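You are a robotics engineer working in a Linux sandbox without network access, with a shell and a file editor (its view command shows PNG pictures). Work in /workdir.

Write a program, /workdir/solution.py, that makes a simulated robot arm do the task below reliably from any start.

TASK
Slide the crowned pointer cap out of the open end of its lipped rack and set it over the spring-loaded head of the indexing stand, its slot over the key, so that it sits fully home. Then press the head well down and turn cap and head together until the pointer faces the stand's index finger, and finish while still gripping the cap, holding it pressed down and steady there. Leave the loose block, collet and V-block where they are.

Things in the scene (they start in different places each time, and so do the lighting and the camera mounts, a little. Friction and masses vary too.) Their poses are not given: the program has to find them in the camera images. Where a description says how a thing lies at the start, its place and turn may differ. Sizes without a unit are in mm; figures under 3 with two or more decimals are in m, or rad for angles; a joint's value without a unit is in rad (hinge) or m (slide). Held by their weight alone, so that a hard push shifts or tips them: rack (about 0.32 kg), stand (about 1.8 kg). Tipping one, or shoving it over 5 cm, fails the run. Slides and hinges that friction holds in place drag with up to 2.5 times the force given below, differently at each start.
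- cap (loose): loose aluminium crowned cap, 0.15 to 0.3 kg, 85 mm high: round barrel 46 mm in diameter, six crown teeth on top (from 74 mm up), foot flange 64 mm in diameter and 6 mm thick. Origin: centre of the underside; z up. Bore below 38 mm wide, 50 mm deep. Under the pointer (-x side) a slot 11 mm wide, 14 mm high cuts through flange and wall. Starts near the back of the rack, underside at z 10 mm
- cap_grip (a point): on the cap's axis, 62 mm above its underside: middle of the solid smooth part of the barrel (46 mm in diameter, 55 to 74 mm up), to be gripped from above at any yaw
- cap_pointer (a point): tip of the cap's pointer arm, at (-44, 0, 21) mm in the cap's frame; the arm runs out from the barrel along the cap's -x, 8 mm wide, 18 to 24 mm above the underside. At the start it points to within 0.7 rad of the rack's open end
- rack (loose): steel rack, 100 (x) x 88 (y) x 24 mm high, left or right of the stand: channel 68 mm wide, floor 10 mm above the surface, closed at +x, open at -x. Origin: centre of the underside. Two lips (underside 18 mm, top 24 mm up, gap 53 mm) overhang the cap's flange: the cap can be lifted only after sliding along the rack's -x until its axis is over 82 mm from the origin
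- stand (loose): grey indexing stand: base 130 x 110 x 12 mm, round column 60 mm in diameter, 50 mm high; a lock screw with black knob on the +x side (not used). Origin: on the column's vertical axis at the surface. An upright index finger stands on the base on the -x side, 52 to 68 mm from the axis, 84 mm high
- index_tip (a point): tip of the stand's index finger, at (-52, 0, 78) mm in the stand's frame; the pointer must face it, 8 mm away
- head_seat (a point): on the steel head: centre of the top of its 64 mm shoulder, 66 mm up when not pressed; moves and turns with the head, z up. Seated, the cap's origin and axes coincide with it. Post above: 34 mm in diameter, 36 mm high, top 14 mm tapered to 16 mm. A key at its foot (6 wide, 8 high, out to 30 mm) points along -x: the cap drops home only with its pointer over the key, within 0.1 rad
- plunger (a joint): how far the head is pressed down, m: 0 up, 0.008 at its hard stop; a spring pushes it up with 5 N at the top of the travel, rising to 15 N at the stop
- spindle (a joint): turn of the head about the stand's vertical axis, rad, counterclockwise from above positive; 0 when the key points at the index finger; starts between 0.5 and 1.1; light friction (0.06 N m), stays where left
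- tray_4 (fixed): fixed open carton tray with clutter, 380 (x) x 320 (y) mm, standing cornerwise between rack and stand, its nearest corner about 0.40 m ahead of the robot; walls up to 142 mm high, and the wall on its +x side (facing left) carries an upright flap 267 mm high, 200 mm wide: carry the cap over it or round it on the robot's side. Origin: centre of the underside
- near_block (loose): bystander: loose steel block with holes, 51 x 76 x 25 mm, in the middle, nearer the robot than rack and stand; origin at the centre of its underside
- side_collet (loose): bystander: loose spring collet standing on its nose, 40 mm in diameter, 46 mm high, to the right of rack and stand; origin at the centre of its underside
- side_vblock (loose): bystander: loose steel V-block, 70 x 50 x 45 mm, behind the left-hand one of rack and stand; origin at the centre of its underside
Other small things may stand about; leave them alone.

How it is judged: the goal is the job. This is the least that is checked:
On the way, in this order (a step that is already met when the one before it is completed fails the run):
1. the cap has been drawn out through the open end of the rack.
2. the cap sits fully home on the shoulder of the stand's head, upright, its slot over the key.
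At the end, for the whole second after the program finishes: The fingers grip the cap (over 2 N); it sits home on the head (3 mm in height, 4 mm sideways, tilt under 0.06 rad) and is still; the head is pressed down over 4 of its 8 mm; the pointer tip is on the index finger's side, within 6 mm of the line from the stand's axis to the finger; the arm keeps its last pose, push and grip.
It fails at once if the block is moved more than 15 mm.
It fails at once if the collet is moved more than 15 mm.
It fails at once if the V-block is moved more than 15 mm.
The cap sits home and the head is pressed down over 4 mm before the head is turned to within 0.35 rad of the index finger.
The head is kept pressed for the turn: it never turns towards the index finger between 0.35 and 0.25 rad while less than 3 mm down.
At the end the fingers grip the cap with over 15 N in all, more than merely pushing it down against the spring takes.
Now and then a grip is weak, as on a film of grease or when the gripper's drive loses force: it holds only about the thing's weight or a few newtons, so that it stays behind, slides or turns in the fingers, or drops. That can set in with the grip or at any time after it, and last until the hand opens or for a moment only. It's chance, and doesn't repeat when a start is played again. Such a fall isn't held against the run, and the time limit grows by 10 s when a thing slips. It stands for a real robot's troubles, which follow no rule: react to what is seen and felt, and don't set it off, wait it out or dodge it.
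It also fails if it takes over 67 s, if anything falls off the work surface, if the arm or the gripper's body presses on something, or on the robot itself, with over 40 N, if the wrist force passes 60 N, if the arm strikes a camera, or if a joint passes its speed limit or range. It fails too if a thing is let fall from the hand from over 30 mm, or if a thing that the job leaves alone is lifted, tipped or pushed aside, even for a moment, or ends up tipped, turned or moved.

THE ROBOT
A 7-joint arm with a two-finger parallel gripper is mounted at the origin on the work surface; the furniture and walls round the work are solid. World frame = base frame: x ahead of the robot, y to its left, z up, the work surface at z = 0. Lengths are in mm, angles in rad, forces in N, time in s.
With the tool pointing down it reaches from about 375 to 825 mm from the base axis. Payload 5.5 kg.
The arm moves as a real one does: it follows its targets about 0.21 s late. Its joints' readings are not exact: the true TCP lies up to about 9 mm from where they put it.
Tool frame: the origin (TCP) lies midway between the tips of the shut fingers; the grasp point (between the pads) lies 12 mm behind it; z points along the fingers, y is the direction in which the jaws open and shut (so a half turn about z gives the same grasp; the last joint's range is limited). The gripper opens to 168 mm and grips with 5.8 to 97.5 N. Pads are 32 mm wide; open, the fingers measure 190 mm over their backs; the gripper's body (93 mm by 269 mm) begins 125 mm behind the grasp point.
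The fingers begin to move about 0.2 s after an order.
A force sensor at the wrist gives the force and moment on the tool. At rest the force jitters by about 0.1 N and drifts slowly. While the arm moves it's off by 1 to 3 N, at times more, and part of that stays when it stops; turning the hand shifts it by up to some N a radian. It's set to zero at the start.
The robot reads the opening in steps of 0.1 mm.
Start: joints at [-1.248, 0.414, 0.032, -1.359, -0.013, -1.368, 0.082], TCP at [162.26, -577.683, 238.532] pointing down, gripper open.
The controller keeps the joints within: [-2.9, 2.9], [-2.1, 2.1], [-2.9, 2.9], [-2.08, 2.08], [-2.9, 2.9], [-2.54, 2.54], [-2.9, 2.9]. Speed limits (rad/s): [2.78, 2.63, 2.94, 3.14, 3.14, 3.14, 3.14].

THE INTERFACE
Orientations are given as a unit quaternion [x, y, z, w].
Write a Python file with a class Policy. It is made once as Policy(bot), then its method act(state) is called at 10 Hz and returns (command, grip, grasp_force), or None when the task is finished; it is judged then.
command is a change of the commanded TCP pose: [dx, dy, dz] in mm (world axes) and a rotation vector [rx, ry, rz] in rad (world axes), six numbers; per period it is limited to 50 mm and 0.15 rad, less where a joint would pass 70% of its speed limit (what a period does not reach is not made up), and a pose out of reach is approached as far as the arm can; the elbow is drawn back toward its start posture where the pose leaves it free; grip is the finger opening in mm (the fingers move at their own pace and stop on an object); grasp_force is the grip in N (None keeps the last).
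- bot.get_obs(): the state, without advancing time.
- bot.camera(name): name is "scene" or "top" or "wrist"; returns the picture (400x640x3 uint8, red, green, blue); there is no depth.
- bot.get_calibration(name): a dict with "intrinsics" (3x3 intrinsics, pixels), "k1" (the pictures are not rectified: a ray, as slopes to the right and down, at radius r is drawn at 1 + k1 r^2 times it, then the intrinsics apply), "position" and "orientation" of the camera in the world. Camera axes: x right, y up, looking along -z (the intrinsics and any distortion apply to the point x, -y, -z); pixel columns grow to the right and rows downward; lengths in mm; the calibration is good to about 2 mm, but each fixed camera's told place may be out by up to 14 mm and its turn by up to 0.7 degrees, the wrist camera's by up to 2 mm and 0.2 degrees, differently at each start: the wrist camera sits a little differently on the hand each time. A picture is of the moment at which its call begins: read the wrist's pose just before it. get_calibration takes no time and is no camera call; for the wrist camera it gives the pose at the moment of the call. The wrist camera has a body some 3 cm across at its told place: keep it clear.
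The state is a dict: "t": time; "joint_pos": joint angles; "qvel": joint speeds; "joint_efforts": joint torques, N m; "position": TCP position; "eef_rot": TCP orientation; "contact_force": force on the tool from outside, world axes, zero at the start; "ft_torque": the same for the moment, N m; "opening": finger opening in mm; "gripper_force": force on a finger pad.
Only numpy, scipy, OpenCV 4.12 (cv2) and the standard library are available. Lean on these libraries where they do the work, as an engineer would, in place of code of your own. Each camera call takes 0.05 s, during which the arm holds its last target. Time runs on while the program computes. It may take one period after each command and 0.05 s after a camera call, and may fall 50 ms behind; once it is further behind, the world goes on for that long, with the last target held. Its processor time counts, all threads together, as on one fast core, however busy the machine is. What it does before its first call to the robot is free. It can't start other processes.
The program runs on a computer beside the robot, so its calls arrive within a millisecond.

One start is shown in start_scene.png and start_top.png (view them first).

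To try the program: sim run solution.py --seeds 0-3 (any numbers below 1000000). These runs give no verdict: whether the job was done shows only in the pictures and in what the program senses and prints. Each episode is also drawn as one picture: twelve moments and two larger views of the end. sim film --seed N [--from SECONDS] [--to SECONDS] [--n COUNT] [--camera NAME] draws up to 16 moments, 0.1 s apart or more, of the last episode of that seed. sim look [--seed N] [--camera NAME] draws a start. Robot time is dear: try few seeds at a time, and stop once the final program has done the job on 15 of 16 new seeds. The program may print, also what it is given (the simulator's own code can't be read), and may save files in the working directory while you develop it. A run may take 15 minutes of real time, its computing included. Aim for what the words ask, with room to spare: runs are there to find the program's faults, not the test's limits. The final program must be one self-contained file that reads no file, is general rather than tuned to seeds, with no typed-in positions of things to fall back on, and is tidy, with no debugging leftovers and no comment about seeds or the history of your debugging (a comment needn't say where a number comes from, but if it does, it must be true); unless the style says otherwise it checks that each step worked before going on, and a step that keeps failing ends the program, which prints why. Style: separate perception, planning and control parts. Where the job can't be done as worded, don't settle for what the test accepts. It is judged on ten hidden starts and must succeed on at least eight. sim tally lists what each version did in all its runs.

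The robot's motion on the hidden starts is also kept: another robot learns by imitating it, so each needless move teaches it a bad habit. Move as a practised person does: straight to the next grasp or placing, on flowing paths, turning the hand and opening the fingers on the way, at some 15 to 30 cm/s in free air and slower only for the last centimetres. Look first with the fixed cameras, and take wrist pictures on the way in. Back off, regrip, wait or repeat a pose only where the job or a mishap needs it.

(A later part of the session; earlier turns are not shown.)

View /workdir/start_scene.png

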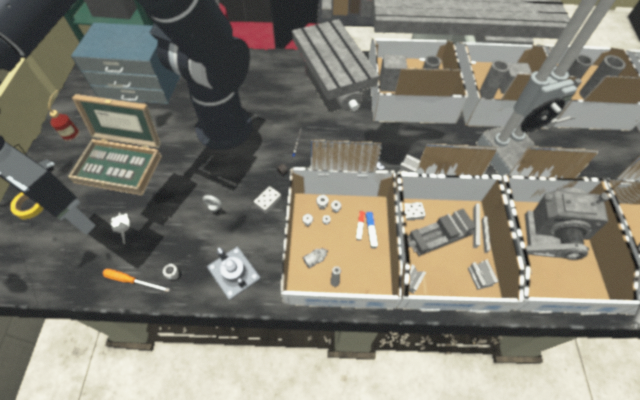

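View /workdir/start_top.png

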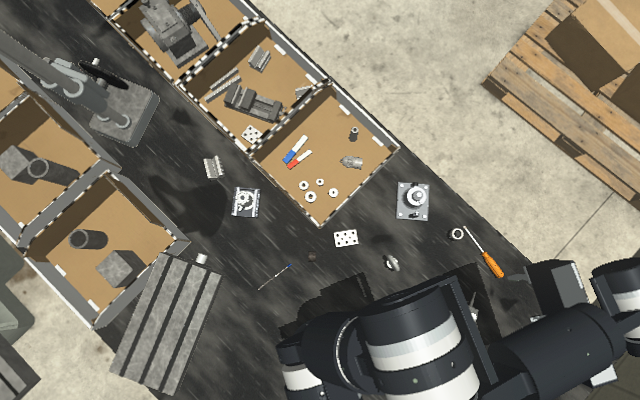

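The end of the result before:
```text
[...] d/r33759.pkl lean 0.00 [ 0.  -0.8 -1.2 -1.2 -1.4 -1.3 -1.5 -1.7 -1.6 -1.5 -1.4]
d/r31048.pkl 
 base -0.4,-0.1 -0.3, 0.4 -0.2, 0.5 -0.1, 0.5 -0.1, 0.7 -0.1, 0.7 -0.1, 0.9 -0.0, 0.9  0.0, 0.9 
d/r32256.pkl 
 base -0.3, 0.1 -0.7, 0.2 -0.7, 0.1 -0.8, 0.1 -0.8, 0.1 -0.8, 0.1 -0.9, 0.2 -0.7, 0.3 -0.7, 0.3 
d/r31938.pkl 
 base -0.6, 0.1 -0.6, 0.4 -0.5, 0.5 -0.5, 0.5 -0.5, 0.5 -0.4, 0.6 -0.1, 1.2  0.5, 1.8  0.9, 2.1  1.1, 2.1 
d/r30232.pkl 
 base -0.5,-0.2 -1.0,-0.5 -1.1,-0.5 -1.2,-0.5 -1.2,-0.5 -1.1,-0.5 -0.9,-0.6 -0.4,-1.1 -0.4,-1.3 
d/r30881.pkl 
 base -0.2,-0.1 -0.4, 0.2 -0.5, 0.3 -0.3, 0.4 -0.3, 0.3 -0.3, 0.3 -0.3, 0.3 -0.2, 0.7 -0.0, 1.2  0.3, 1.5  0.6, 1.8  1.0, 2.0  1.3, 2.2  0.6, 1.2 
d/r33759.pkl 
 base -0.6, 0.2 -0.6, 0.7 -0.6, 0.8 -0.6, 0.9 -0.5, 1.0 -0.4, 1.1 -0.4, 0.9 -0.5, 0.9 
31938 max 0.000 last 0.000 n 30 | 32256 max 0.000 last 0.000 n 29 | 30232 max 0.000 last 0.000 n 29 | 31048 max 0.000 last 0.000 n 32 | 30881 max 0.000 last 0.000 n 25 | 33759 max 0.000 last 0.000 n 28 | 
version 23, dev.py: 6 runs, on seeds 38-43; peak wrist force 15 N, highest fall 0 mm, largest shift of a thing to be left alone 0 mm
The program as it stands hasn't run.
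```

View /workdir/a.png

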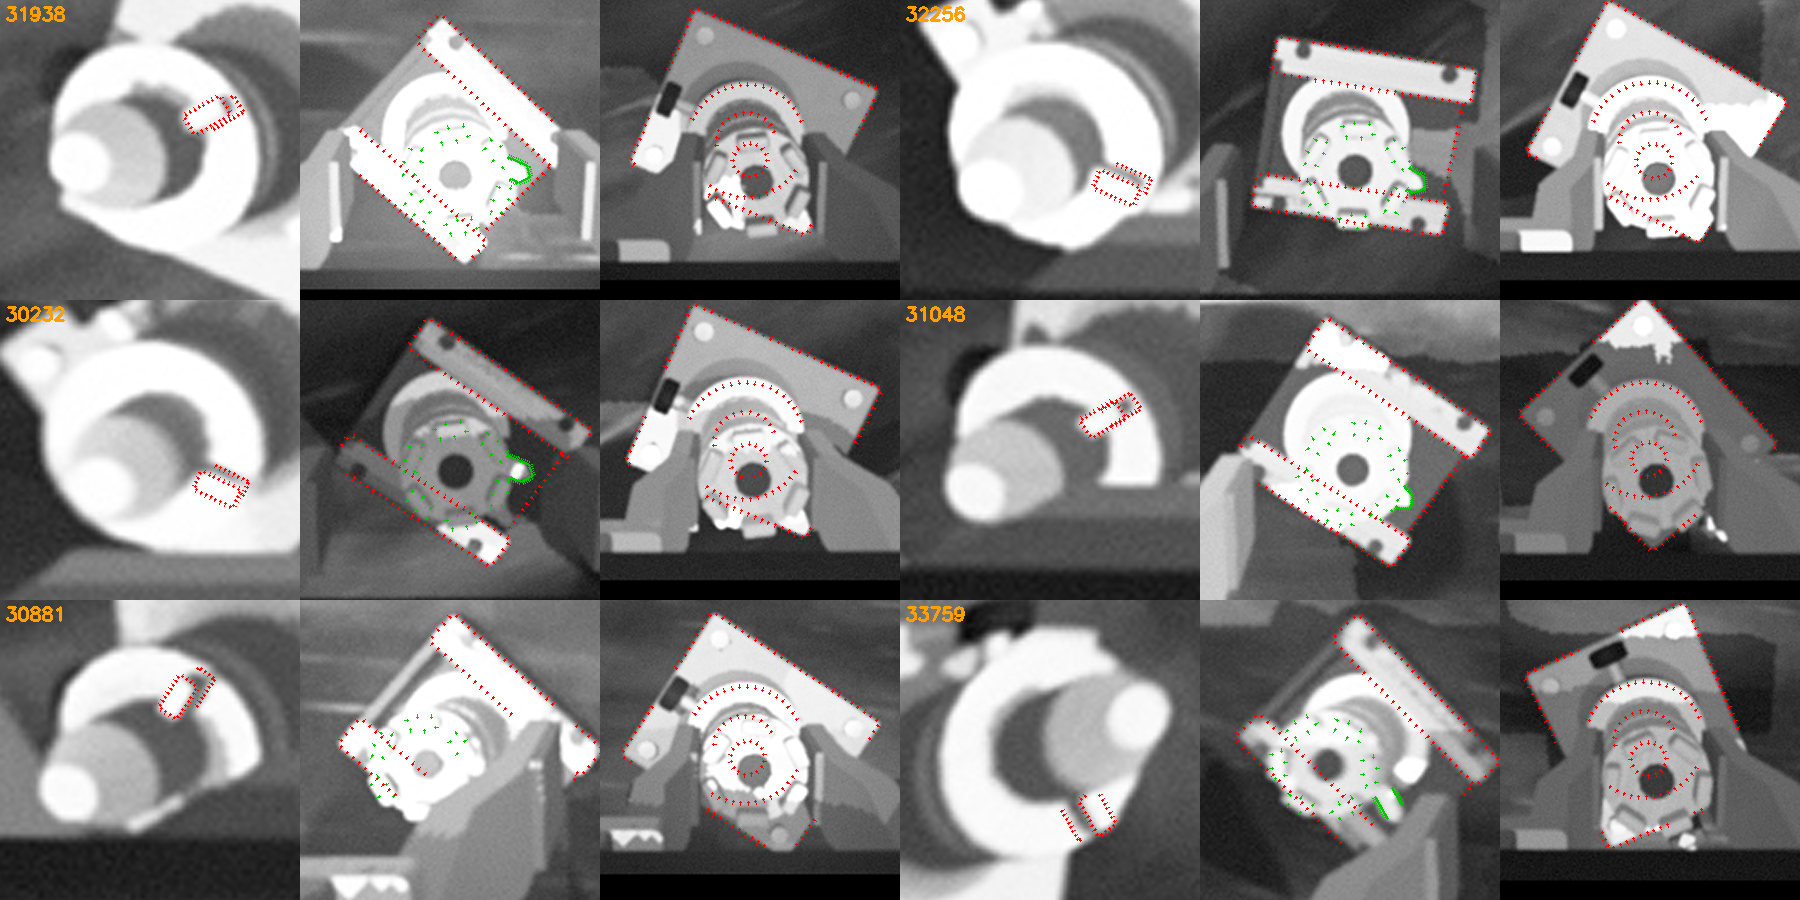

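```bash
cd /workdir; . ./inj.sh
inj "s.in_rack() and to_local(s.scene['rack'],s.cap()[:3])[0]<-50" 1.0 0 5.8; sim run devi.py --seeds 40 2>&1 | grep -v drawn
( cat dev.py; cat <<'E'
_R=Policy
class Policy(_R):
    _done=False
    def seat(s):
        if not s._done:
            s._done=True;g=raised(s.target,10)+[0,0,0,0,0.09]
            yield from s.follow(lambda:[(g,50.0)],0.3)
        yield from super().seat()
E
) > devi.py; sim run devi.py --seeds 41 2>&1 | grep -v drawn; python3 lg.py 30232 4.5 8.5 | cut -c1-160;  python3 lg.py 31048 11.5 20 | cut -c1-160; sim tally | tail -3
```

```text
seed 40: ran (15.63 s, 0.43 s of it while the program computed)
  peaks (forces smoothed over 0.04 s; joint_speed as a share of its limit): {'wrist_N': 15.3, 'joint_speed': 0.35}
  printed:
    log d/r30232.pkl
    inject 4.8917 [ 419.65570752 -272.19675305   67.20207807   -1.18723586    0.        ]
    5.2 s: the grip is weak.
1 run
seed 41: ran (19.3 s, 0.35 s of it while the program computed)
  peaks (forces smoothed over 0.04 s; joint_speed as a share of its limit): {'wrist_N': 10.45, 'joint_speed': 0.39}
  printed:
    log d/r31048.pkl
    13.1 s: the cap has tilted in the fingers.
1 run
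28 4.64 draw_out/ h 450.8 -279.0 67.4 -1.19 |e -35.4 8.6 0.2 |F 2.5 -3.1 15.8 |o45.3 g80 |R 484.5 -283.9 -4.0 -0.22 |H -0.5 1.7 -61.7 1.17 in -32.9 -1.0 9.8
29 4.79 draw_out/ h 435.3 -275.7 67.3 -1.19 |e -33.5 8.4 0.3 |F 3.9 -0.3 14.7 |o45.3 g80 |R 484.7 -283.9 -4.1 -0.21 |H -0.5 1.7 -61.7 1.18 in -48.9 -1.1 9.7
30 4.94 draw_out/ h 419.7 -272.2 67.2 -1.19 |e -21.0 5.1 0.4 |F 2.0 -0.6 10.3 |o45.3 g80 |R 485.4 -284.3 -4.0 -0.21 |H -0.5 1.7 -61.7 1.18 in -65.7 -0.4 9.5
31 5.09 draw_out h 405.4 -268.7 66.9 -1.19 |e -6.1 0.7 0.7 |F -0.2 0.5 -0.9 |o46.1 g6 |R 485.9 -284.4 -3.8 -0.20 |H -0.5 1.7 -61.7 1.17 in -80.8 0.5 9.0
32 5.24 recover/s h 400.4 -267.8 67.7 -1.19 |e -1.5 -0.0 -0.1 |F -0.3 -0.1 -1.5 |o46.1 g6 |R 486.2 -284.6 -3.5 -0.20 |H -0.6 1.7 -61.7 1.17
33 5.39 recover/s h 399.9 -268.1 67.9 -1.19 |e -3.1 1.2 -1.7 |F -0.1 -0.1 -1.8 |o46.1 g6 |R 486.4 -284.7 -3.2 -0.20 |H -0.6 1.6 -61.7 1.16
34 5.54 recover/s h 399.3 -268.1 67.8 -1.19 |e -4.0 1.8 -4.4 |F 0.4 -0.1 -2.1 |o46.1 g6 |R 486.3 -284.7 -3.0 -0.20 |H -0.6 1.6 -61.7 1.17
35 5.69 recover/s h 397.2 -267.3 66.4 -1.19 |e -2.1 1.0 -5.1 |F -0.5 0.0 -1.8 |o46.1 g6 |R 486.2 -284.7 -2.9 -0.20 |H -0.6 1.6 -61.7 1.17
36 5.84 recover/s h 396.1 -266.9 65.1 -1.19 |e -1.0 0.7 -4.0 |F -0.2 0.2 -1.9 |o46.1 g6 |R 486.2 -284.6 -2.7 -0.20 |H -0.6 1.6 -61.7 1.17
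37 5.99 recover/w h 396.2 -267.0 64.3 -1.19 |e -1.1 0.8 -3.2 |F 0.1 0.2 -1.5 |o46.1 g6 |R 486.2 -284.6 -2.6 -0.20 |H -0.7 1.5 -61.7 1.17
38 6.14 recover/w h 395.6 -266.7 62.7 -1.19 |e -0.5 0.5 -1.6 |F 0.1 0.1 -2.2 |o45.3 g80 |R 486.2 -284.6 -2.5 -0.20 |H -0.7 1.5 -61.7 1.17
39 6.29 recover/w h 394.8 -266.4 61.7 -1.19 |e 0.3 0.1 -0.5 |F -0.1 0.0 -0.1 |o58.7 g0 |R 486.2 -284.6 -2.4 -0.20
40 6.44 recover/w h 394.3 -266.1 61.3 -1.19 |e 0.9 -0.2 -0.2 |F 0.4 -0.2 0.1 |o85.1 g0 |R 486.2 -284.6 -2.3 -0.20 |C 398.2 -265.0 -4.0 0.02
41 6.59 pick/foll h 393.8 -265.8 61.0 -1.19 |e 2.5 -0.1 -0.2 |F 0.2 0.1 0.5 |o87.8 g0 |R 486.2 -284.6 -2.2 -0.20 |C 398.2 -265.1 -4.0 0.02
42 6.83 pick/foll h 394.7 -266.1 61.2 -1.19 |e 3.6 1.0 -3.7 |F 0.2 -0.4 0.6 |o88.0 g0 |R 486.2 -284.6 -2.1 -0.20 |C 398.3 -265.2 -4.0 0.02
43 6.98 pick/foll h 395.8 -266.2 60.9 -1.18 |e 2.4 1.1 -3.9 |F -0.3 -0.5 0.3 |o88.0 g0 |R 486.2 -284.6 -2.1 -0.20 |C 398.3 -265.2 -4.0 0.02
44 7.13 pick/wait h 396.8 -266.2 59.0 -1.15 |e 1.4 1.1 -2.0 |F -0.5 -0.9 -0.3 |o88.0 g0 |R 486.2 -284.6 -2.0 -0.20 |C 398.3 -265.2 -4.0 0.02
45 7.28 pick/wait h 398.4 -265.1 57.8 -1.13 |e -0.1 -0.1 -0.8 |F -0.3 0.7 0.3 |o88.0 g0 |R 486.2 -284.6 -1.9 -0.20 |C 398.2 -265.2 -4.0 0.02
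46 7.43 pick/wait h 398.4 -265.2 57.5 -1.13 |e -0.1 0.0 -0.5 |F -0.2 -0.0 0.0 |o74.5 g0 |R 486.2 -284.6 -1.9 -0.20 |C 398.2 -265.2 -4.0 0.02
47 7.58 seat/foll h 398.6 -264.7 57.2 -1.12 |e -0.3 -0.4 0.3 |F 1.5 -0.1 3.7 |o45.3 g80 |R 486.2 -284.6 -1.8 -0.20 |C 398.2 -265.3 -4.0 0.02 |H 0.3 -0.6 -61.2 1
48 7.73 seat/foll h 398.5 -265.1 57.3 -1.12 |e -0.2 -0.0 6.3 |F 0.2 0.3 -2.2 |o45.2 g80 |R 486.2 -284.6 -1.7 -0.20 |H 0.6 1.7 -61.2 1.10
49 7.88 seat/foll h 398.9 -266.1 58.0 -1.12 |e -0.7 0.9 22.3 |F -0.8 0.3 -1.8 |o45.2 g80 |R 486.2 -284.6 -1.7 -0.20 |H 0.5 1.7 -61.2 1.10
50 8.03 seat/foll h 397.6 -265.2 62.1 -1.12 |e 0.5 1.2 48.1 |F 0.3 0.3 -4.4 |o45.2 g80 |R 486.1 -284.6 -1.6 -0.20 |H 0.6 1.7 -61.2 1.10
51 8.18 seat/foll h 397.6 -264.9 78.8 -1.12 |e -0.9 10.6 59.4 |F -0.1 -1.2 -4.2 |o45.2 g80 |R 486.1 -284.6 -1.5 -0.20 |H 0.6 1.7 -61.2 1.09
52 8.33 seat/foll h 399.0 -263.2 105.4 -1.12 |e -6.0 33.4 54.6 |F 0.3 -1.0 -2.5 |o45.2 g80 |R 486.2 -284.6 -1.4 -0.20 |H 0.6 1.7 -61.2 1.09
53 8.48 seat/foll h 398.4 -254.0 132.4 -1.11 |e -10.5 59.7 44.7 |F 1.4 -1.0 -2.7 |o45.2 g80 |R 486.3 -284.4 -1.3 -0.20 |H 0.6 1.7 -61.2 1.09
75 11.63 seat/seat h 461.6 -240.0 211.5 0.08 |e 13.0 -27.7 -28.5 |F 0.7 -1.8 -3.4 |o45.2 g80 |S 477.0 -267.4 4.4 0.11 k0.76 |H -1.3 0.5 -58.4 0.76
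76 11.78 seat/seat h 468.0 -258.1 200.4 0.10 |e 5.9 -10.1 -30.7 |F 0.4 -1.9 -1.8 |o45.2 g80 |S 476.3 -267.8 4.1 0.11 k0.76 |H -1.3 0.5 -58.4 0.75
77 11.93 seat/seat h 474.2 -266.4 189.1 0.11 |e -0.9 -2.1 -32.1 |F 0.7 -2.2 -1.7 |o45.2 g80 |S 476.1 -267.8 3.7 0.11 k0.76 |H -1.3 0.5 -58.4 0.75
78 12.08 seat/seat h 475.1 -267.4 175.1 0.11 |e -2.0 -1.2 -27.8 |F 0.3 -1.4 -2.3 |o45.2 g80 |S 475.9 -267.7 3.6 0.11 k0.76 |H -1.3 0.5 -58.4 0.75
79 12.23 seat/seat h 473.8 -267.7 161.2 0.11 |e -0.9 -0.8 -19.7 |F -0.6 -1.7 -3.1 |o45.2 g80 |S 475.8 -267.7 3.2 0.11 k0.76 |H -1.3 0.5 -58.4 0.75
80 12.38 seat/seat h 473.4 -268.0 150.6 0.11 |e -0.6 -0.4 -12.1 |F 0.1 -1.5 -2.8 |o45.2 g80 |S 475.7 -267.5 3.0 0.11 k0.76 |H -1.3 0.5 -58.4 0.75
81 12.53 seat/seat h 473.6 -267.6 143.8 0.11 |e -0.9 -0.8 -7.9 |F 0.2 -0.5 -3.2 |o45.2 g80 |S 475.7 -267.5 2.8 0.11 k0.76 |H -1.3 0.5 -58.4 0.75
82 12.68 seat/seat h 473.3 -268.1 140.0 0.12 |e -0.7 -0.2 -6.5 |F 0.6 -1.4 -2.6 |o45.2 g80 |S 475.7 -267.4 2.6 0.11 k0.76 |H -1.3 0.5 -58.4 0.75
83 12.83 seat/seat h 472.9 -268.4 136.9 0.12 |e -0.3 0.0 -5.4 |F 0.2 -1.0 -2.9 |o45.2 g80 |S 475.7 -267.4 2.5 0.11 k0.76 |H -1.3 0.5 -58.4 0.75
84 12.98 seat/seat h 472.7 -268.4 134.0 0.12 |e 0.0 0.1 -4.3 |F 0.8 -1.4 -2.7 |o45.2 g80 |S 475.8 -267.3 2.4 0.11 k0.76 |H -1.3 0.5 -58.4 0.75
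85 13.13 recover h 472.7 -268.5 131.6 0.12 |e 0.0 0.0 2.0 |F 0.9 -0.5 3.2 |o45.2 g80 |S 475.8 -267.3 2.3 0.11 k0.76 |H -1.3 0.5 -58.4 0.75
86 13.28 recover/w h 472.5 -268.6 130.1 0.12 |e 0.2 0.1 3.5 |F 1.0 -0.3 3.8 |o45.2 g80 |S 475.9 -267.3 2.2 0.11 k0.76 |H -1.3 0.5 -58.4 0.75
87 13.43 recover/w h 473.6 -269.6 132.7 0.12 |e -0.9 1.1 0.9 |F -0.9 -0.7 1.8 |o45.2 g80 |S 475.9 -267.2 2.2 0.11 k0.76 |H -1.3 0.5 -58.4 0.75
88 13.58 recover/w h 474.2 -269.7 134.0 0.12 |e -1.5 1.2 -0.5 |F 0.9 -1.2 0.4 |o58.6 g0 |S 475.9 -267.2 2.1 0.11 k0.76
89 13.73 recover/w h 473.4 -269.1 134.0 0.12 |e -0.7 0.6 -0.5 |F 0.5 -1.2 0.2 |o85.0 g0 |S 475.9 -267.2 2.1 0.11 k0.76 |C 478.9 -264.7 73.0 0.92
90 13.88 pick/foll h 473.1 -268.9 134.0 0.12 |e 1.2 1.4 -0.4 |F 0.2 -1.2 0.2 |o87.8 g0 |S 475.9 -267.3 2.1 0.11 k0.76 |C 478.9 -264.6 73.0 0.93
91 14.10 pick/foll h 473.1 -268.7 134.2 0.12 |e 5.5 4.0 -0.3 |F 0.1 -1.6 0.1 |o88.0 g0 |S 475.9 -267.3 2.1 0.11 k0.76 |C 478.8 -264.6 73.0 0.93
92 14.25 pick/foll h 471.2 -267.3 134.3 0.11 |e 7.6 2.7 -0.3 |F -1.8 -0.3 -0.5 |o88.0 g0 |S 475.9 -267.3 2.1 0.11 k0.76 |C 478.8 -264.6 73.0 0.93
93 14.40 pick/wait h 476.1 -267.5 136.2 0.12 |e 2.8 2.9 -2.2 |F -0.1 -2.3 0.9 |o88.0 g0 |S 475.9 -267.3 2.0 0.11 k0.76 |C 478.9 -264.6 73.0 0.93
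94 14.55 pick/wait h 479.3 -265.2 133.7 0.12 |e -0.5 0.6 0.3 |F 0.7 -1.3 -0.0 |o88.0 g0 |S 476.0 -267.3 2.0 0.11 k0.76 |C 479.0 -264.6 73.0 0.93
95 14.70 pick/wait h 478.6 -263.9 132.9 0.13 |e 0.2 -0.7 1.1 |F 0.1 -1.7 0.5 |o74.5 g0 |S 476.1 -267.3 2.0 0.11 k0.76 |C 479.1 -264.5 73.0 0.93
96 14.85 press h 479.2 -262.9 132.8 0.13 |e -0.4 -1.7 -0.6 |F 1.7 -5.0 1.8 |o45.2 g80 |S 476.2 -267.2 2.0 0.11 k0.76 |C 479.2 -264.4 73.0 0.92 |H -0.2 -1.5 -59.
97 15.00 press h 479.5 -263.4 133.1 0.13 |e -0.7 -1.2 -2.7 |F 0.0 -0.9 -2.6 |o45.0 g80 |S 476.2 -267.2 2.0 0.11 k0.76 |H 0.3 0.9 -59.8 0.78
98 15.15 press h 479.8 -264.2 133.5 0.13 |e -1.0 -0.4 -4.8 |F 0.8 -1.4 -2.5 |o45.0 g80 |S 476.3 -267.1 2.0 0.11 k0.76 |H 0.3 0.9 -59.8 0.78
99 15.30 press h 479.2 -264.3 131.7 0.13 |e -0.4 -0.3 -4.1 |F 0.2 -0.3 2.1 |o45.0 g80 |S 476.3 -267.1 2.0 0.11 k0.76 |H 0.3 0.9 -59.8 0.78
100 15.45 press h 479.2 -264.4 129.8 0.13 |e -0.4 -0.2 -2.8 |F 0.9 0.6 4.9 |o45.0 g80 |S 476.4 -267.1 2.1 0.11 k0.76 |H 0.3 0.9 -59.8 0.78
101 15.60 press h 479.2 -264.5 128.5 0.12 |e -0.4 -0.1 -1.8 |F 0.8 0.8 6.5 |o45.0 g80 |S 476.4 -267.0 2.1 0.11 k0.76 |H 0.3 0.9 -59.8 0.78
102 15.75 press h 479.2 -264.5 127.9 0.13 |e -0.4 -0.1 -1.5 |F 0.3 0.9 7.3 |o45.0 g80 |S 476.5 -267.0 2.1 0.11 k0.76 |H 0.2 0.9 -59.8 0.78
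103 15.90 press h 479.2 -264.5 127.5 0.13 |e -0.4 -0.1 -1.3 |F 0.4 1.1 7.6 |o45.0 g80 |S 476.5 -267.0 2.1 0.11 k0.76 |H 0.2 0.9 -59.8 0.78
104 16.05 turn_to_i h 479.2 -264.5 127.2 0.13 |e -0.4 -0.1 -1.4 |F 0.5 1.0 8.0 |o45.0 g80 |S 476.5 -267.0 2.1 0.11 k0.76 |H 0.2 0.9 -59.8 0.78
105 16.20 turn_to_i h 479.2 -264.5 127.0 0.12 |e -0.4 -0.1 -1.3 |F 0.4 1.1 8.2 |o45.0 g80 |S 476.5 -266.9 2.1 0.11 k0.76 |H 0.2 0.9 -59.8 0.78
106 16.35 turn_to_i h 479.3 -264.6 126.8 0.11 |e -0.5 0.0 -1.3 |F -0.3 -0.6 8.2 |o45.0 g80 |S 476.5 -266.9 2.1 0.11 k0.76 |H 0.2 0.9 -59.8 0.78
107 16.50 turn_to_i h 479.4 -264.8 126.8 0.07 |e -0.6 0.2 -1.6 |F 0.5 -0.3 8.5 |o45.0 g80 |S 476.5 -266.9 2.1 0.11 k0.76 |H 0.2 0.9 -59.8 0.78
108 16.65 turn_to_i h 478.2 -265.4 127.3 -0.01 |e 0.7 0.8 -2.5 |F 0.3 -0.7 8.2 |o45.0 g80 |S 476.6 -266.9 2.1 0.11 k0.76 |H 0.2 0.9 -59.8 0.78
109 16.80 turn_to_i h 477.6 -265.7 127.1 -0.11 |e 1.2 1.1 -2.3 |F 0.8 -1.6 10.2 |o45.0 g80 |S 476.6 -266.8 2.1 0.11 k0.76 |H 0.2 0.9 -59.8 0.78
110 16.95 turn_to_i h 477.8 -265.7 126.6 -0.22 |e 1.0 1.1 -1.9 |F 0.2 -1.2 8.4 |o45.0 g80 |S 476.6 -266.8 2.1 0.11 k0.76 |H 0.3 0.9 -59.8 0.78
111 17.10 turn_to_i h 478.1 -265.8 126.3 -0.33 |e 0.7 1.2 -1.5 |F -1.0 -1.8 9.9 |o45.0 g80 |S 476.6 -266.7 2.1 0.11 k0.76 |H 0.3 0.9 -59.8 0.78
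112 17.25 turn_to_i h 478.4 -266.1 126.2 -0.44 |e 0.4 1.4 -1.4 |F -1.5 -1.2 9.4 |o45.0 g80 |S 476.7 -266.7 2.1 0.11 k0.76 |H 0.3 0.9 -59.8 0.78
113 17.40 turn_to_i h 478.7 -266.5 126.2 -0.55 |e 0.1 1.9 -1.2 |F -1.7 -1.3 10.4 |o45.0 g80 |S 476.7 -266.6 2.1 0.11 k0.76 |H 0.3 0.9 -59.8 0.78
114 17.55 turn_to_i h 478.9 -266.7 126.1 -0.62 |e -0.1 2.1 -1.1 |F -1.7 -0.4 9.8 |o45.0 g80 |S 476.7 -266.6 2.1 0.11 k0.76 |H 0.3 0.9 -59.8 0.78
115 17.70 turn_to_i h 478.9 -266.7 126.1 -0.66 |e -0.1 2.1 -1.1 |F -2.1 -0.8 9.3 |o45.0 g80 |S 476.7 -266.6 2.0 0.11 k0.76 |H 0.3 0.9 -59.8 0.79
116 17.85 turn_to_i h 479.1 -266.5 126.0 -0.67 |e -0.3 1.9 -1.0 |F -2.6 -3.6 9.3 |o45.0 g80 |S 476.7 -266.5 2.0 0.11 k0.76 |H 0.3 0.9 -59.8 0.79
117 18.00  h 479.8 -266.3 125.5 -0.67 |e -1.0 1.7 -0.5 |F -2.1 -3.6 10.1 |o45.0 g80 |S 476.7 -266.5 2.0 0.11 k0.76 |H 0.3 0.9 -59.8 0.78
version 24, devi.py: 1 runs, on seeds 40; peak wrist force 15 N, highest fall 1 mm, largest shift of a thing to be left alone 0 mm
version 25, devi.py: 1 runs, on seeds 41; peak wrist force 10 N, highest fall 0 mm, largest shift of a thing to be left alone 0 mm
The program as it stands hasn't run.
```

```bash
cd /workdir; md5sum solution.py; grep -n -i 'pickle\|seed\|dbg\|open(\|print(' solution.py; cat > mont.py <<'E'
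import sys,cv2,glob,os,numpy as np
w=[]
for s in sys.argv[1:]:
    im=cv2.imread(max(glob.glob(f'pics/film_*_{s}.png'),key=os.path.getmtime))
    a=cv2.resize(im[800:990,205:395],(450,450),interpolation=cv2.INTER_CUBIC);b=cv2.resize(im[675:,600:],(600,450))[:,75:525]
    t=np.clip(np.hstack([a,b])*1.5,0,255).astype(np.uint8);cv2.putText(t,s,(5,25),0,.9,(0,200,255),2);w.append(t)
cv2.imwrite('a.png',np.vstack([np.hstack(w[i:i+2]) for i in range(0,len(w),2)]))
E
sim run solution.py --seeds 44-47 2>&1 | grep -v drawn; sim run solution.py --seeds 48-51 2>&1 | grep -v drawn; python3 mont.py 44 45 46 47 48 49 50 51; sim tally | tail -2
```

View /workdir/a.png

```text
1fe086cfa60e53d6e29eae5f361c96d3  solution.py
856:            print(f"Giving up: {failure}.")
982:                print(f"{self.state['t']:.1f} s: {mishap}.")
1100:            print(f"{self.state['t']:.1f} s: the cap rests on the key.")
seed 44: ran (17.46 s, 0.31 s of it while the program computed)
  peaks (forces smoothed over 0.04 s; joint_speed as a share of its limit): {'wrist_N': 10.92, 'joint_speed': 0.27}
seed 45: ran (16.91 s, 0.36 s of it while the program computed)
  peaks (forces smoothed over 0.04 s; joint_speed as a share of its limit): {'wrist_N': 10.96, 'joint_speed': 0.36}
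seed 46: ran (16.51 s, 0.26 s of it while the program computed)
  peaks (forces smoothed over 0.04 s; joint_speed as a share of its limit): {'wrist_N': 11.54, 'joint_speed': 0.33}
seed 47: ran (16.94 s, 0.24 s of it while the program computed)
  peaks (forces smoothed over 0.04 s; joint_speed as a share of its limit): {'wrist_N': 9.56, 'joint_speed': 0.35}
4 run
seed 48: ran (15.65 s, 0.3 s of it while the program computed)
  peaks (forces smoothed over 0.04 s; joint_speed as a share of its limit): {'wrist_N': 10.22, 'joint_speed': 0.33}
seed 49: ran (16.49 s, 0.24 s of it while the program computed)
  peaks (forces smoothed over 0.04 s; joint_speed as a share of its limit): {'wrist_N': 10.51, 'joint_speed': 0.39}
seed 50: ran (15.82 s, 0.33 s of it while the program computed)
  peaks (forces smoothed over 0.04 s; joint_speed as a share of its limit): {'wrist_N': 11.01, 'joint_speed': 0.34}
seed 51: ran (16.38 s, 0.28 s of it while the program computed)
  peaks (forces smoothed over 0.04 s; joint_speed as a share of its limit): {'wrist_N': 11.73, 'joint_speed': 0.3}
4 run
version 25, devi.py: 1 runs, on seeds 41; peak wrist force 10 N, highest fall 0 mm, largest shift of a thing to be left alone 0 mm
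version 26, solution.py as it stands: 8 runs, on seeds 44-51; peak wrist force 12 N, highest fall 0 mm, largest shift of a thing to be left alone 0 mm
```

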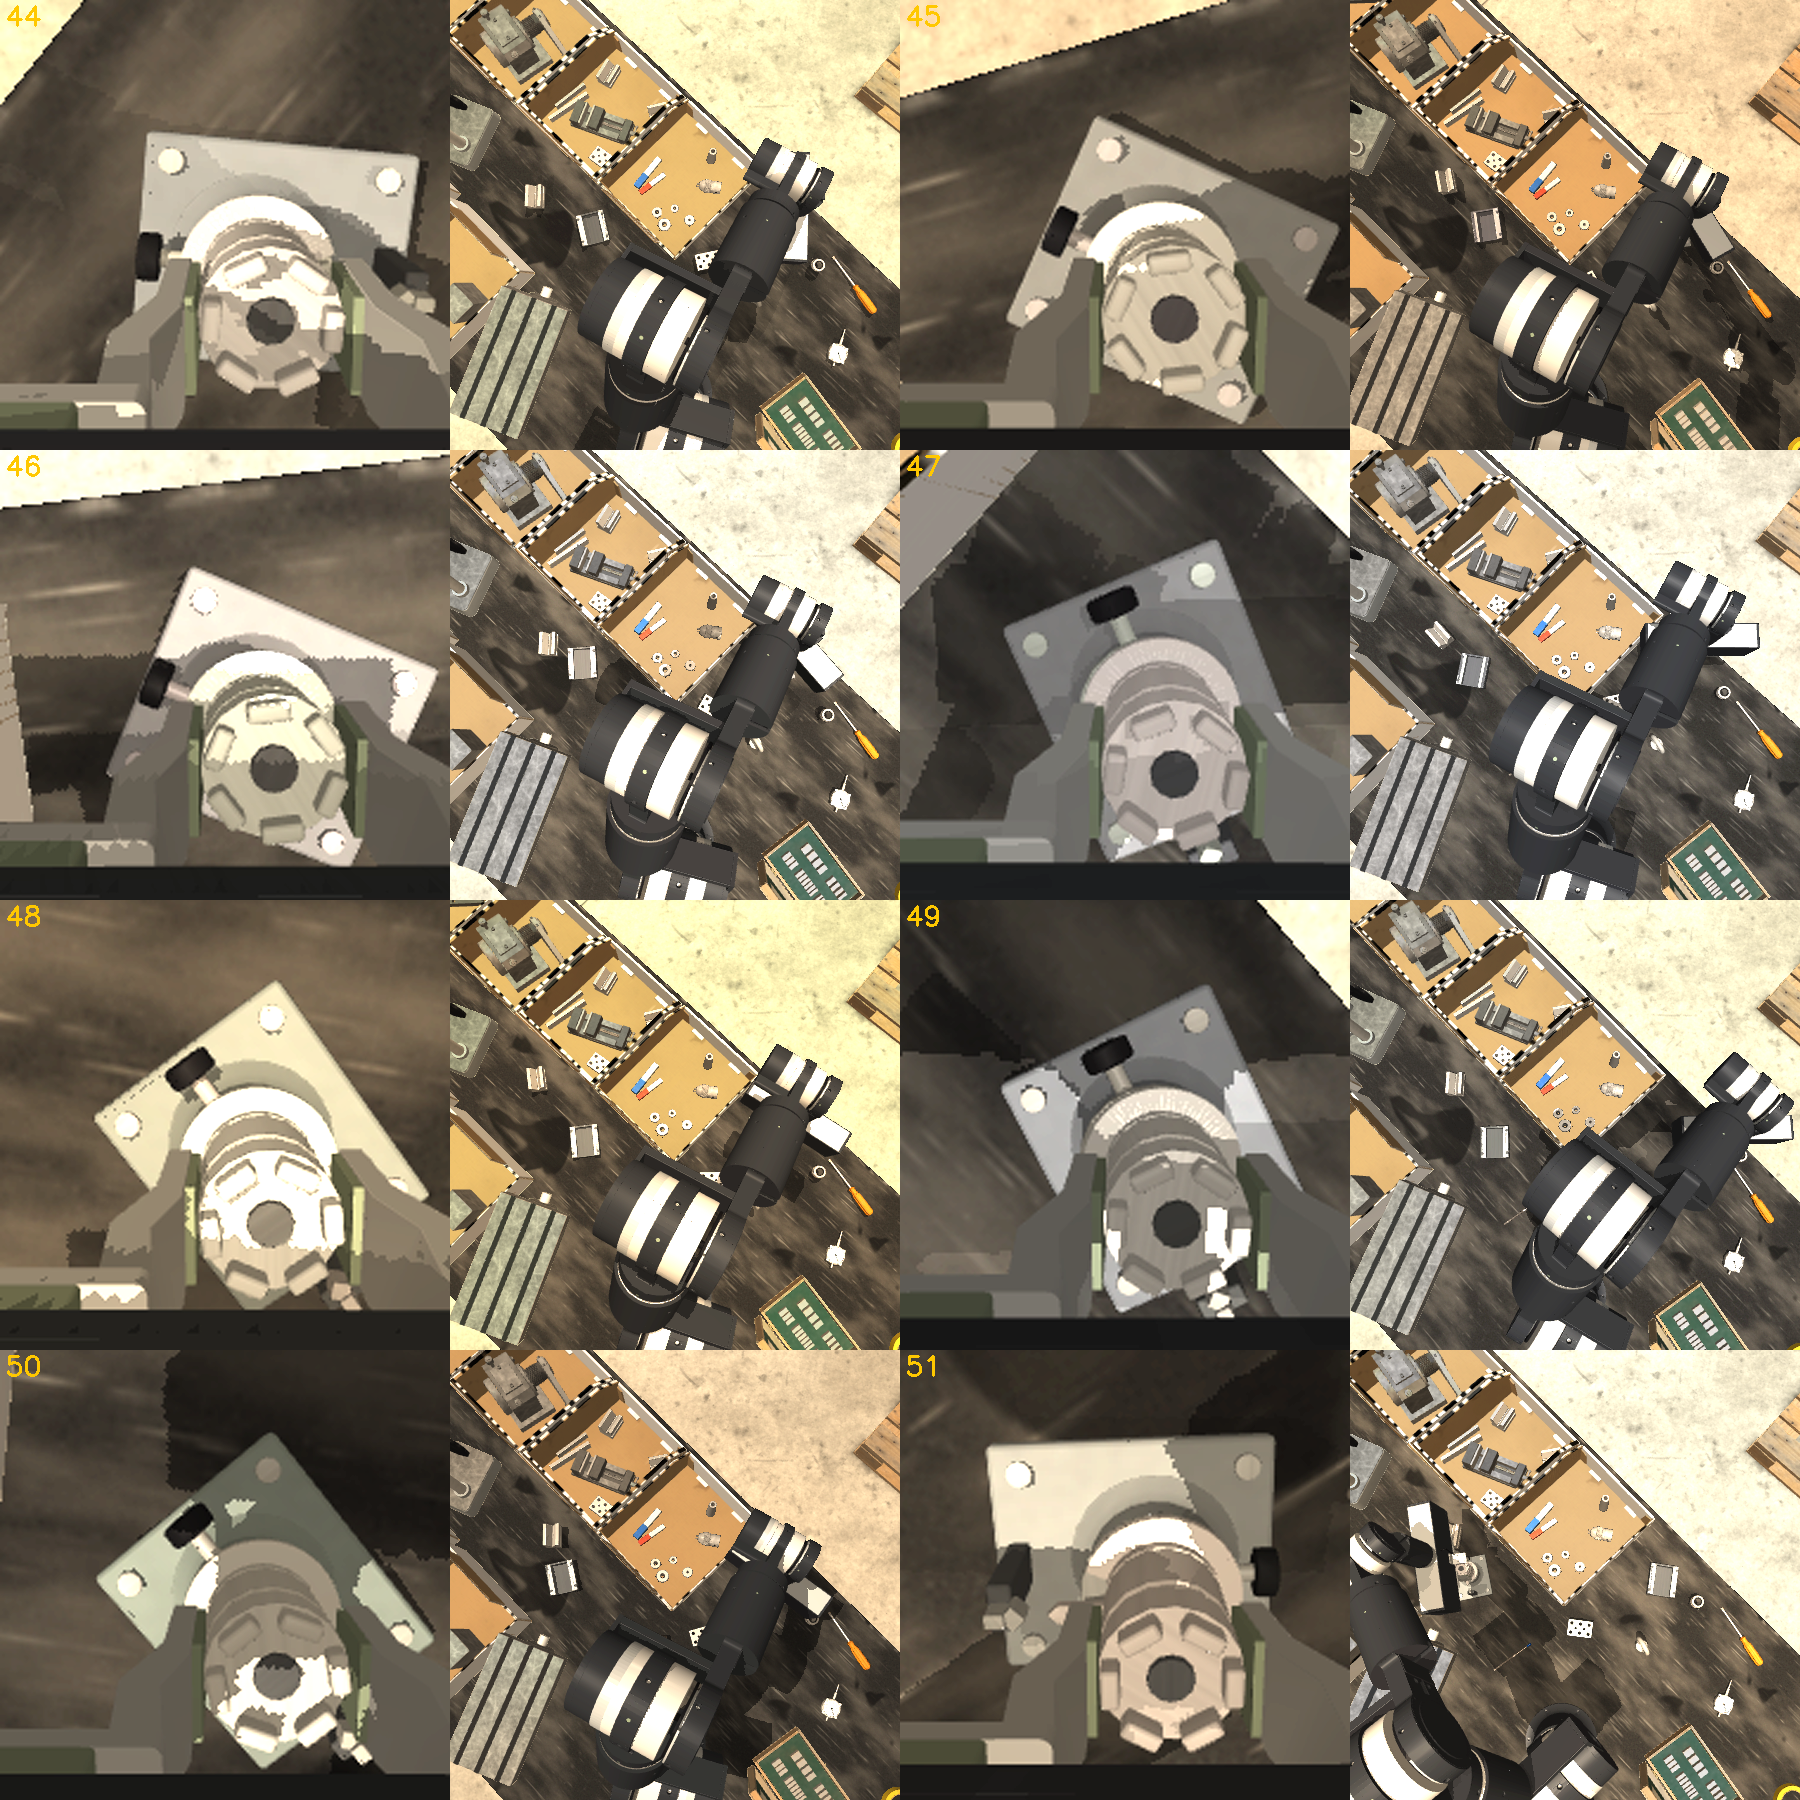

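```bash
cd /workdir; sim run solution.py --seeds 52-55 2>&1 | grep -v drawn; sim run solution.py --seeds 56-59 2>&1 | grep -v drawn; python3 mont.py 52 53 54 55 56 57 58 59; sim tally | tail -2
```

View /workdir/a.png

```text
seed 52: ran (14.14 s, 0.29 s of it while the program computed)
  peaks (forces smoothed over 0.04 s; joint_speed as a share of its limit): {'wrist_N': 13.01, 'joint_speed': 0.28}
seed 53: ran (14.29 s, 0.29 s of it while the program computed)
  peaks (forces smoothed over 0.04 s; joint_speed as a share of its limit): {'wrist_N': 10.89, 'joint_speed': 0.24}
seed 54: ran (13.67 s, 0.28 s of it while the program computed)
  peaks (forces smoothed over 0.04 s; joint_speed as a share of its limit): {'wrist_N': 18.45, 'joint_speed': 0.27}
seed 55: ran (18.07 s, 0.47 s of it while the program computed)
  peaks (forces smoothed over 0.04 s; joint_speed as a share of its limit): {'wrist_N': 32.59, 'joint_speed': 0.37}
  printed:
    5.3 s: the hand ran into something.
4 run
seed 56: ran (15.58 s, 0.23 s of it while the program computed)
  peaks (forces smoothed over 0.04 s; joint_speed as a share of its limit): {'wrist_N': 12.42, 'joint_speed': 0.23}
seed 57: ran (18.5 s, 0.3 s of it while the program computed)
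  peaks (forces smoothed over 0.04 s; joint_speed as a share of its limit): {'wrist_N': 12.97, 'joint_speed': 0.37}
seed 58: ran (15.8 s, 0.45 s of it while the program computed)
  peaks (forces smoothed over 0.04 s; joint_speed as a share of its limit): {'wrist_N': 11.23, 'joint_speed': 0.25}
  printed:
    4.0 s: the grip is weak.
seed 59: ran (16.13 s, 0.33 s of it while the program computed)
  peaks (forces smoothed over 0.04 s; joint_speed as a share of its limit): {'wrist_N': 10.02, 'joint_speed': 0.2}
4 run
version 25, devi.py: 1 runs, on seeds 41; peak wrist force 10 N, highest fall 0 mm, largest shift of a thing to be left alone 0 mm
version 26, solution.py as it stands: 16 runs, on seeds 44-59; peak wrist force 33 N, highest fall 0 mm, largest shift of a thing to be left alone 0 mm
```

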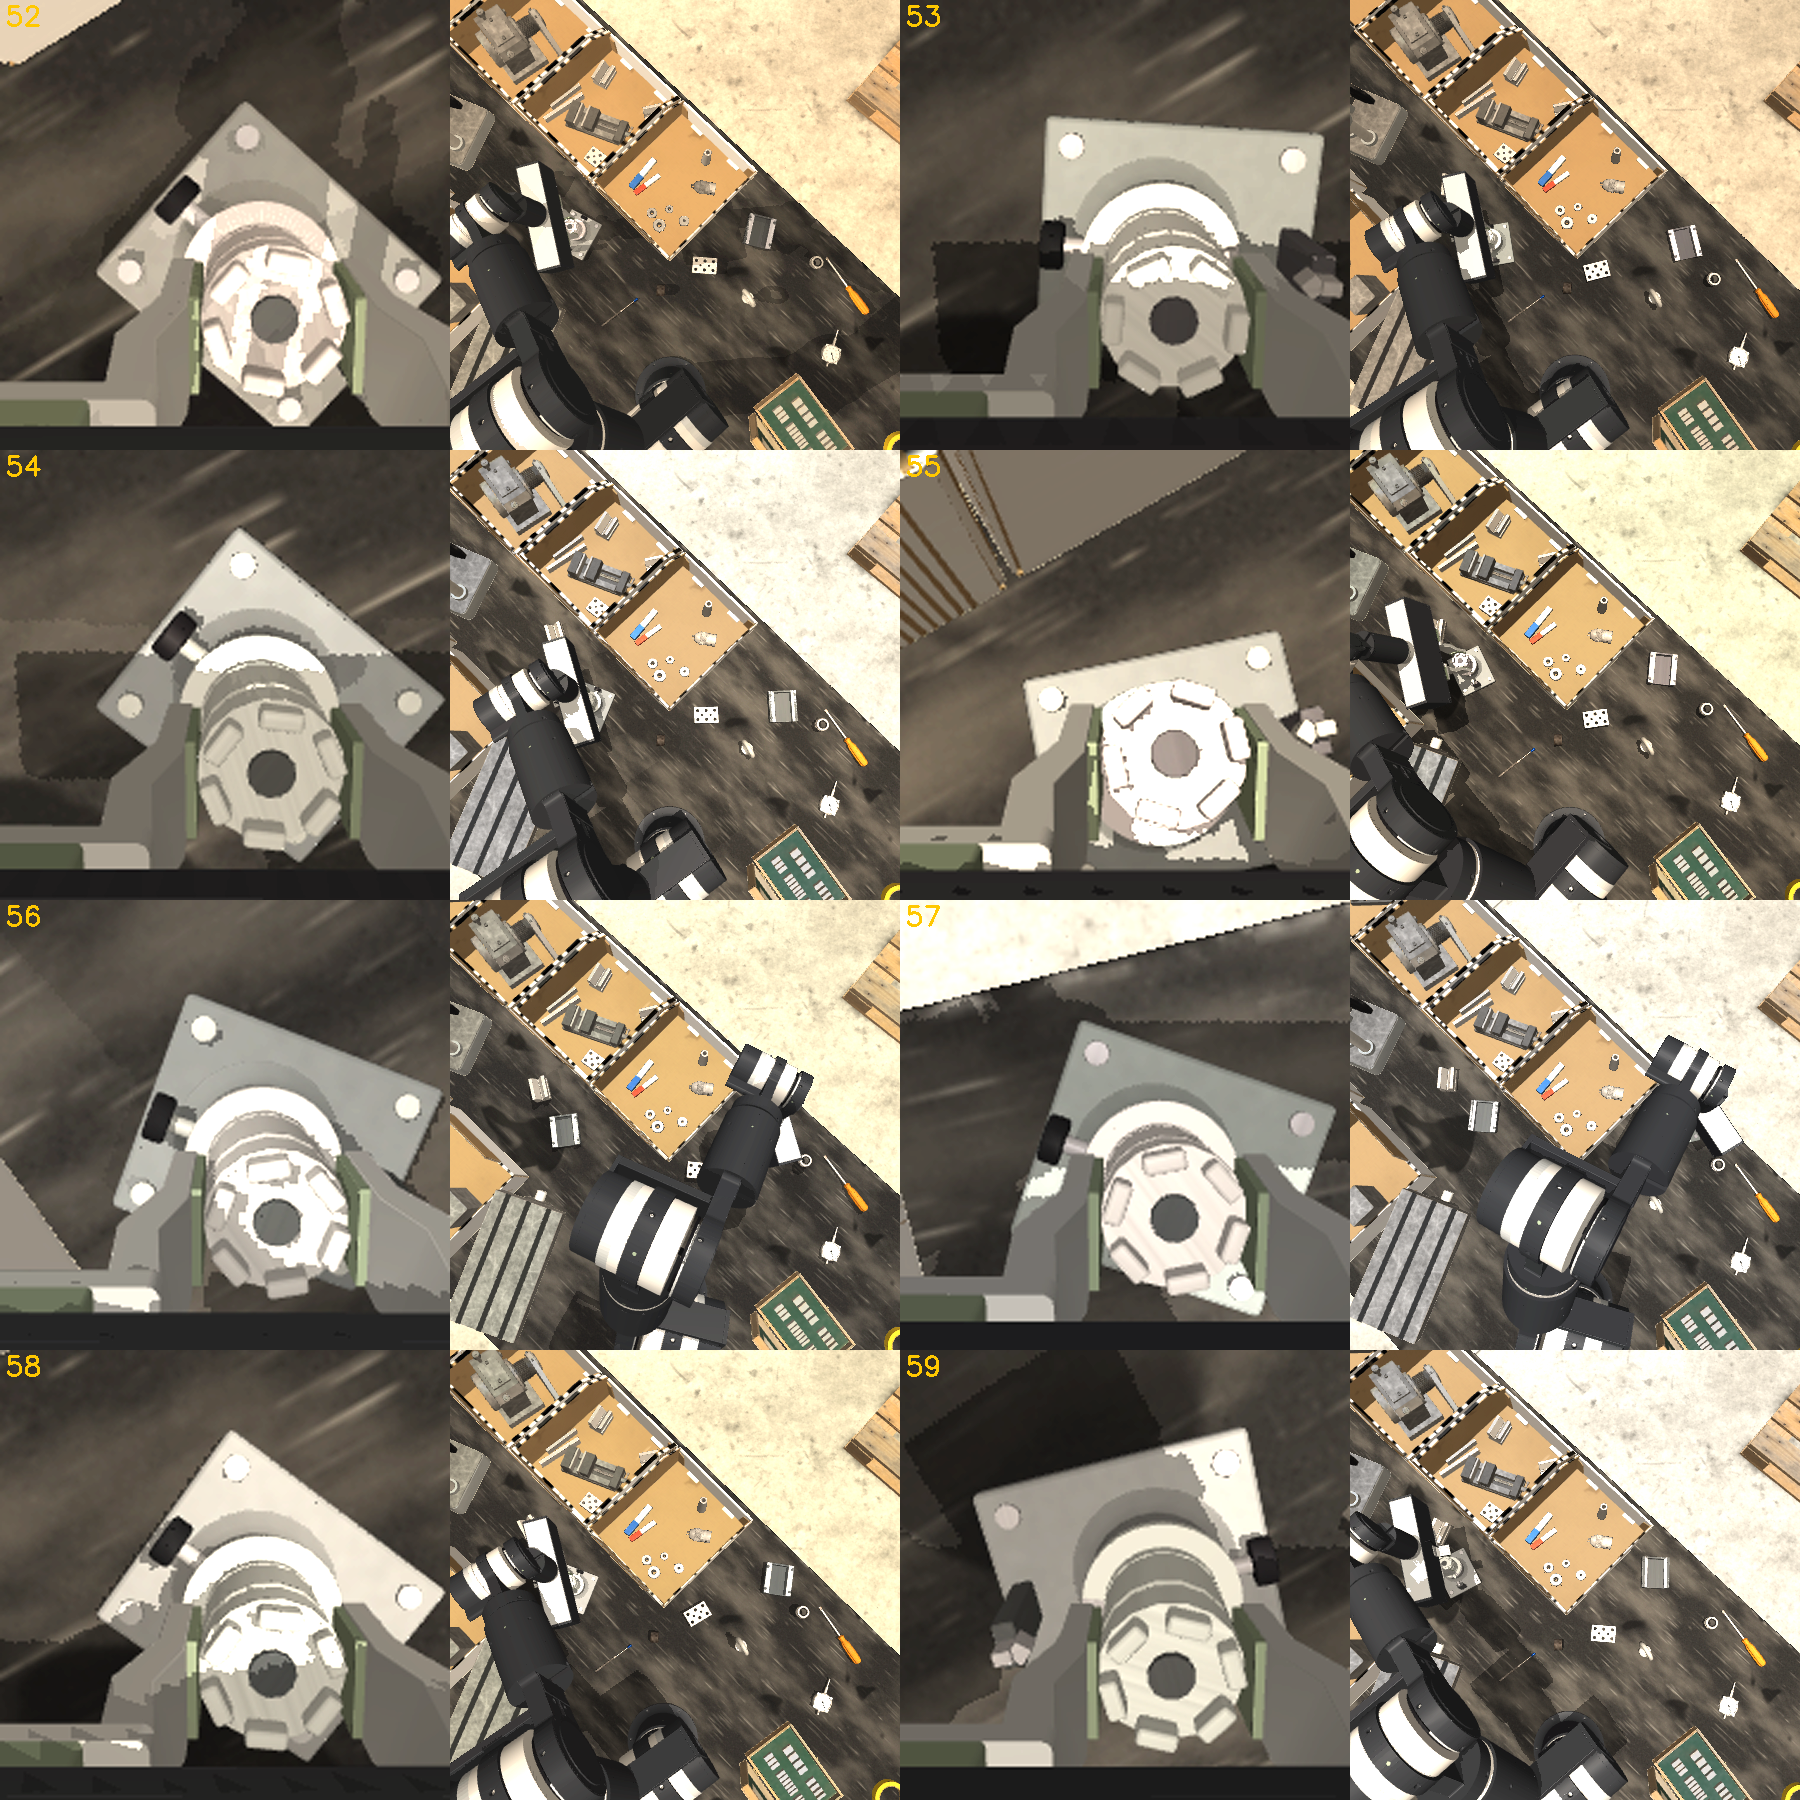

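```bash
cd /workdir; sim film --seed 55 --from 4.2 --to 8.2 --n 16 --camera wrist; ls -t pics | head -1; cp pics/$(ls -t pics | head -1) b.png
```

View /workdir/b.png

```text
picture: /workdir/pics/part_2_55.png
part_2_55.png
```

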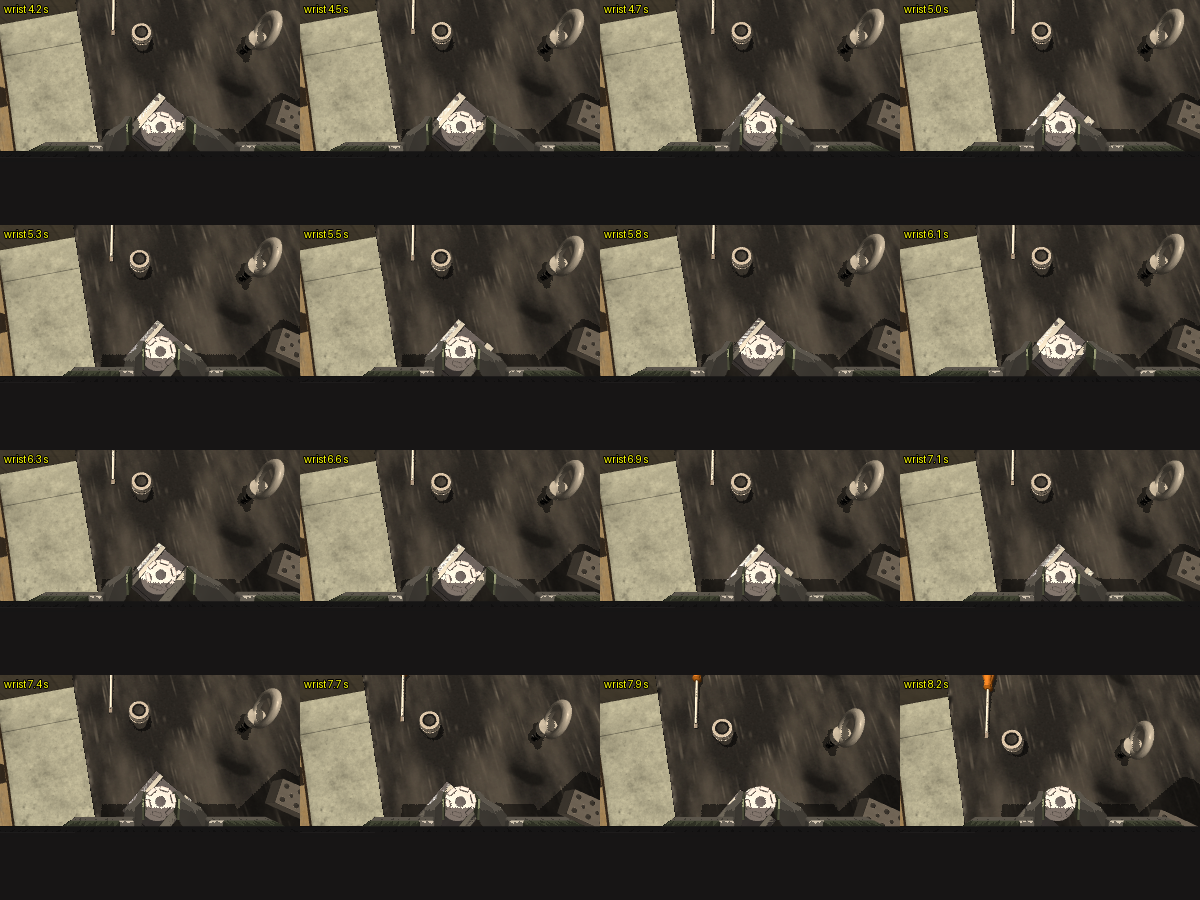

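```bash
cd /workdir; md5sum solution.py; wc -l solution.py; sim tally | tail -1
```

```text
1fe086cfa60e53d6e29eae5f361c96d3  solution.py
1204 solution.py
version 26, solution.py as it stands: 16 runs, on seeds 44-59; peak wrist force 33 N, highest fall 0 mm, largest shift of a thing to be left alone 0 mm
```

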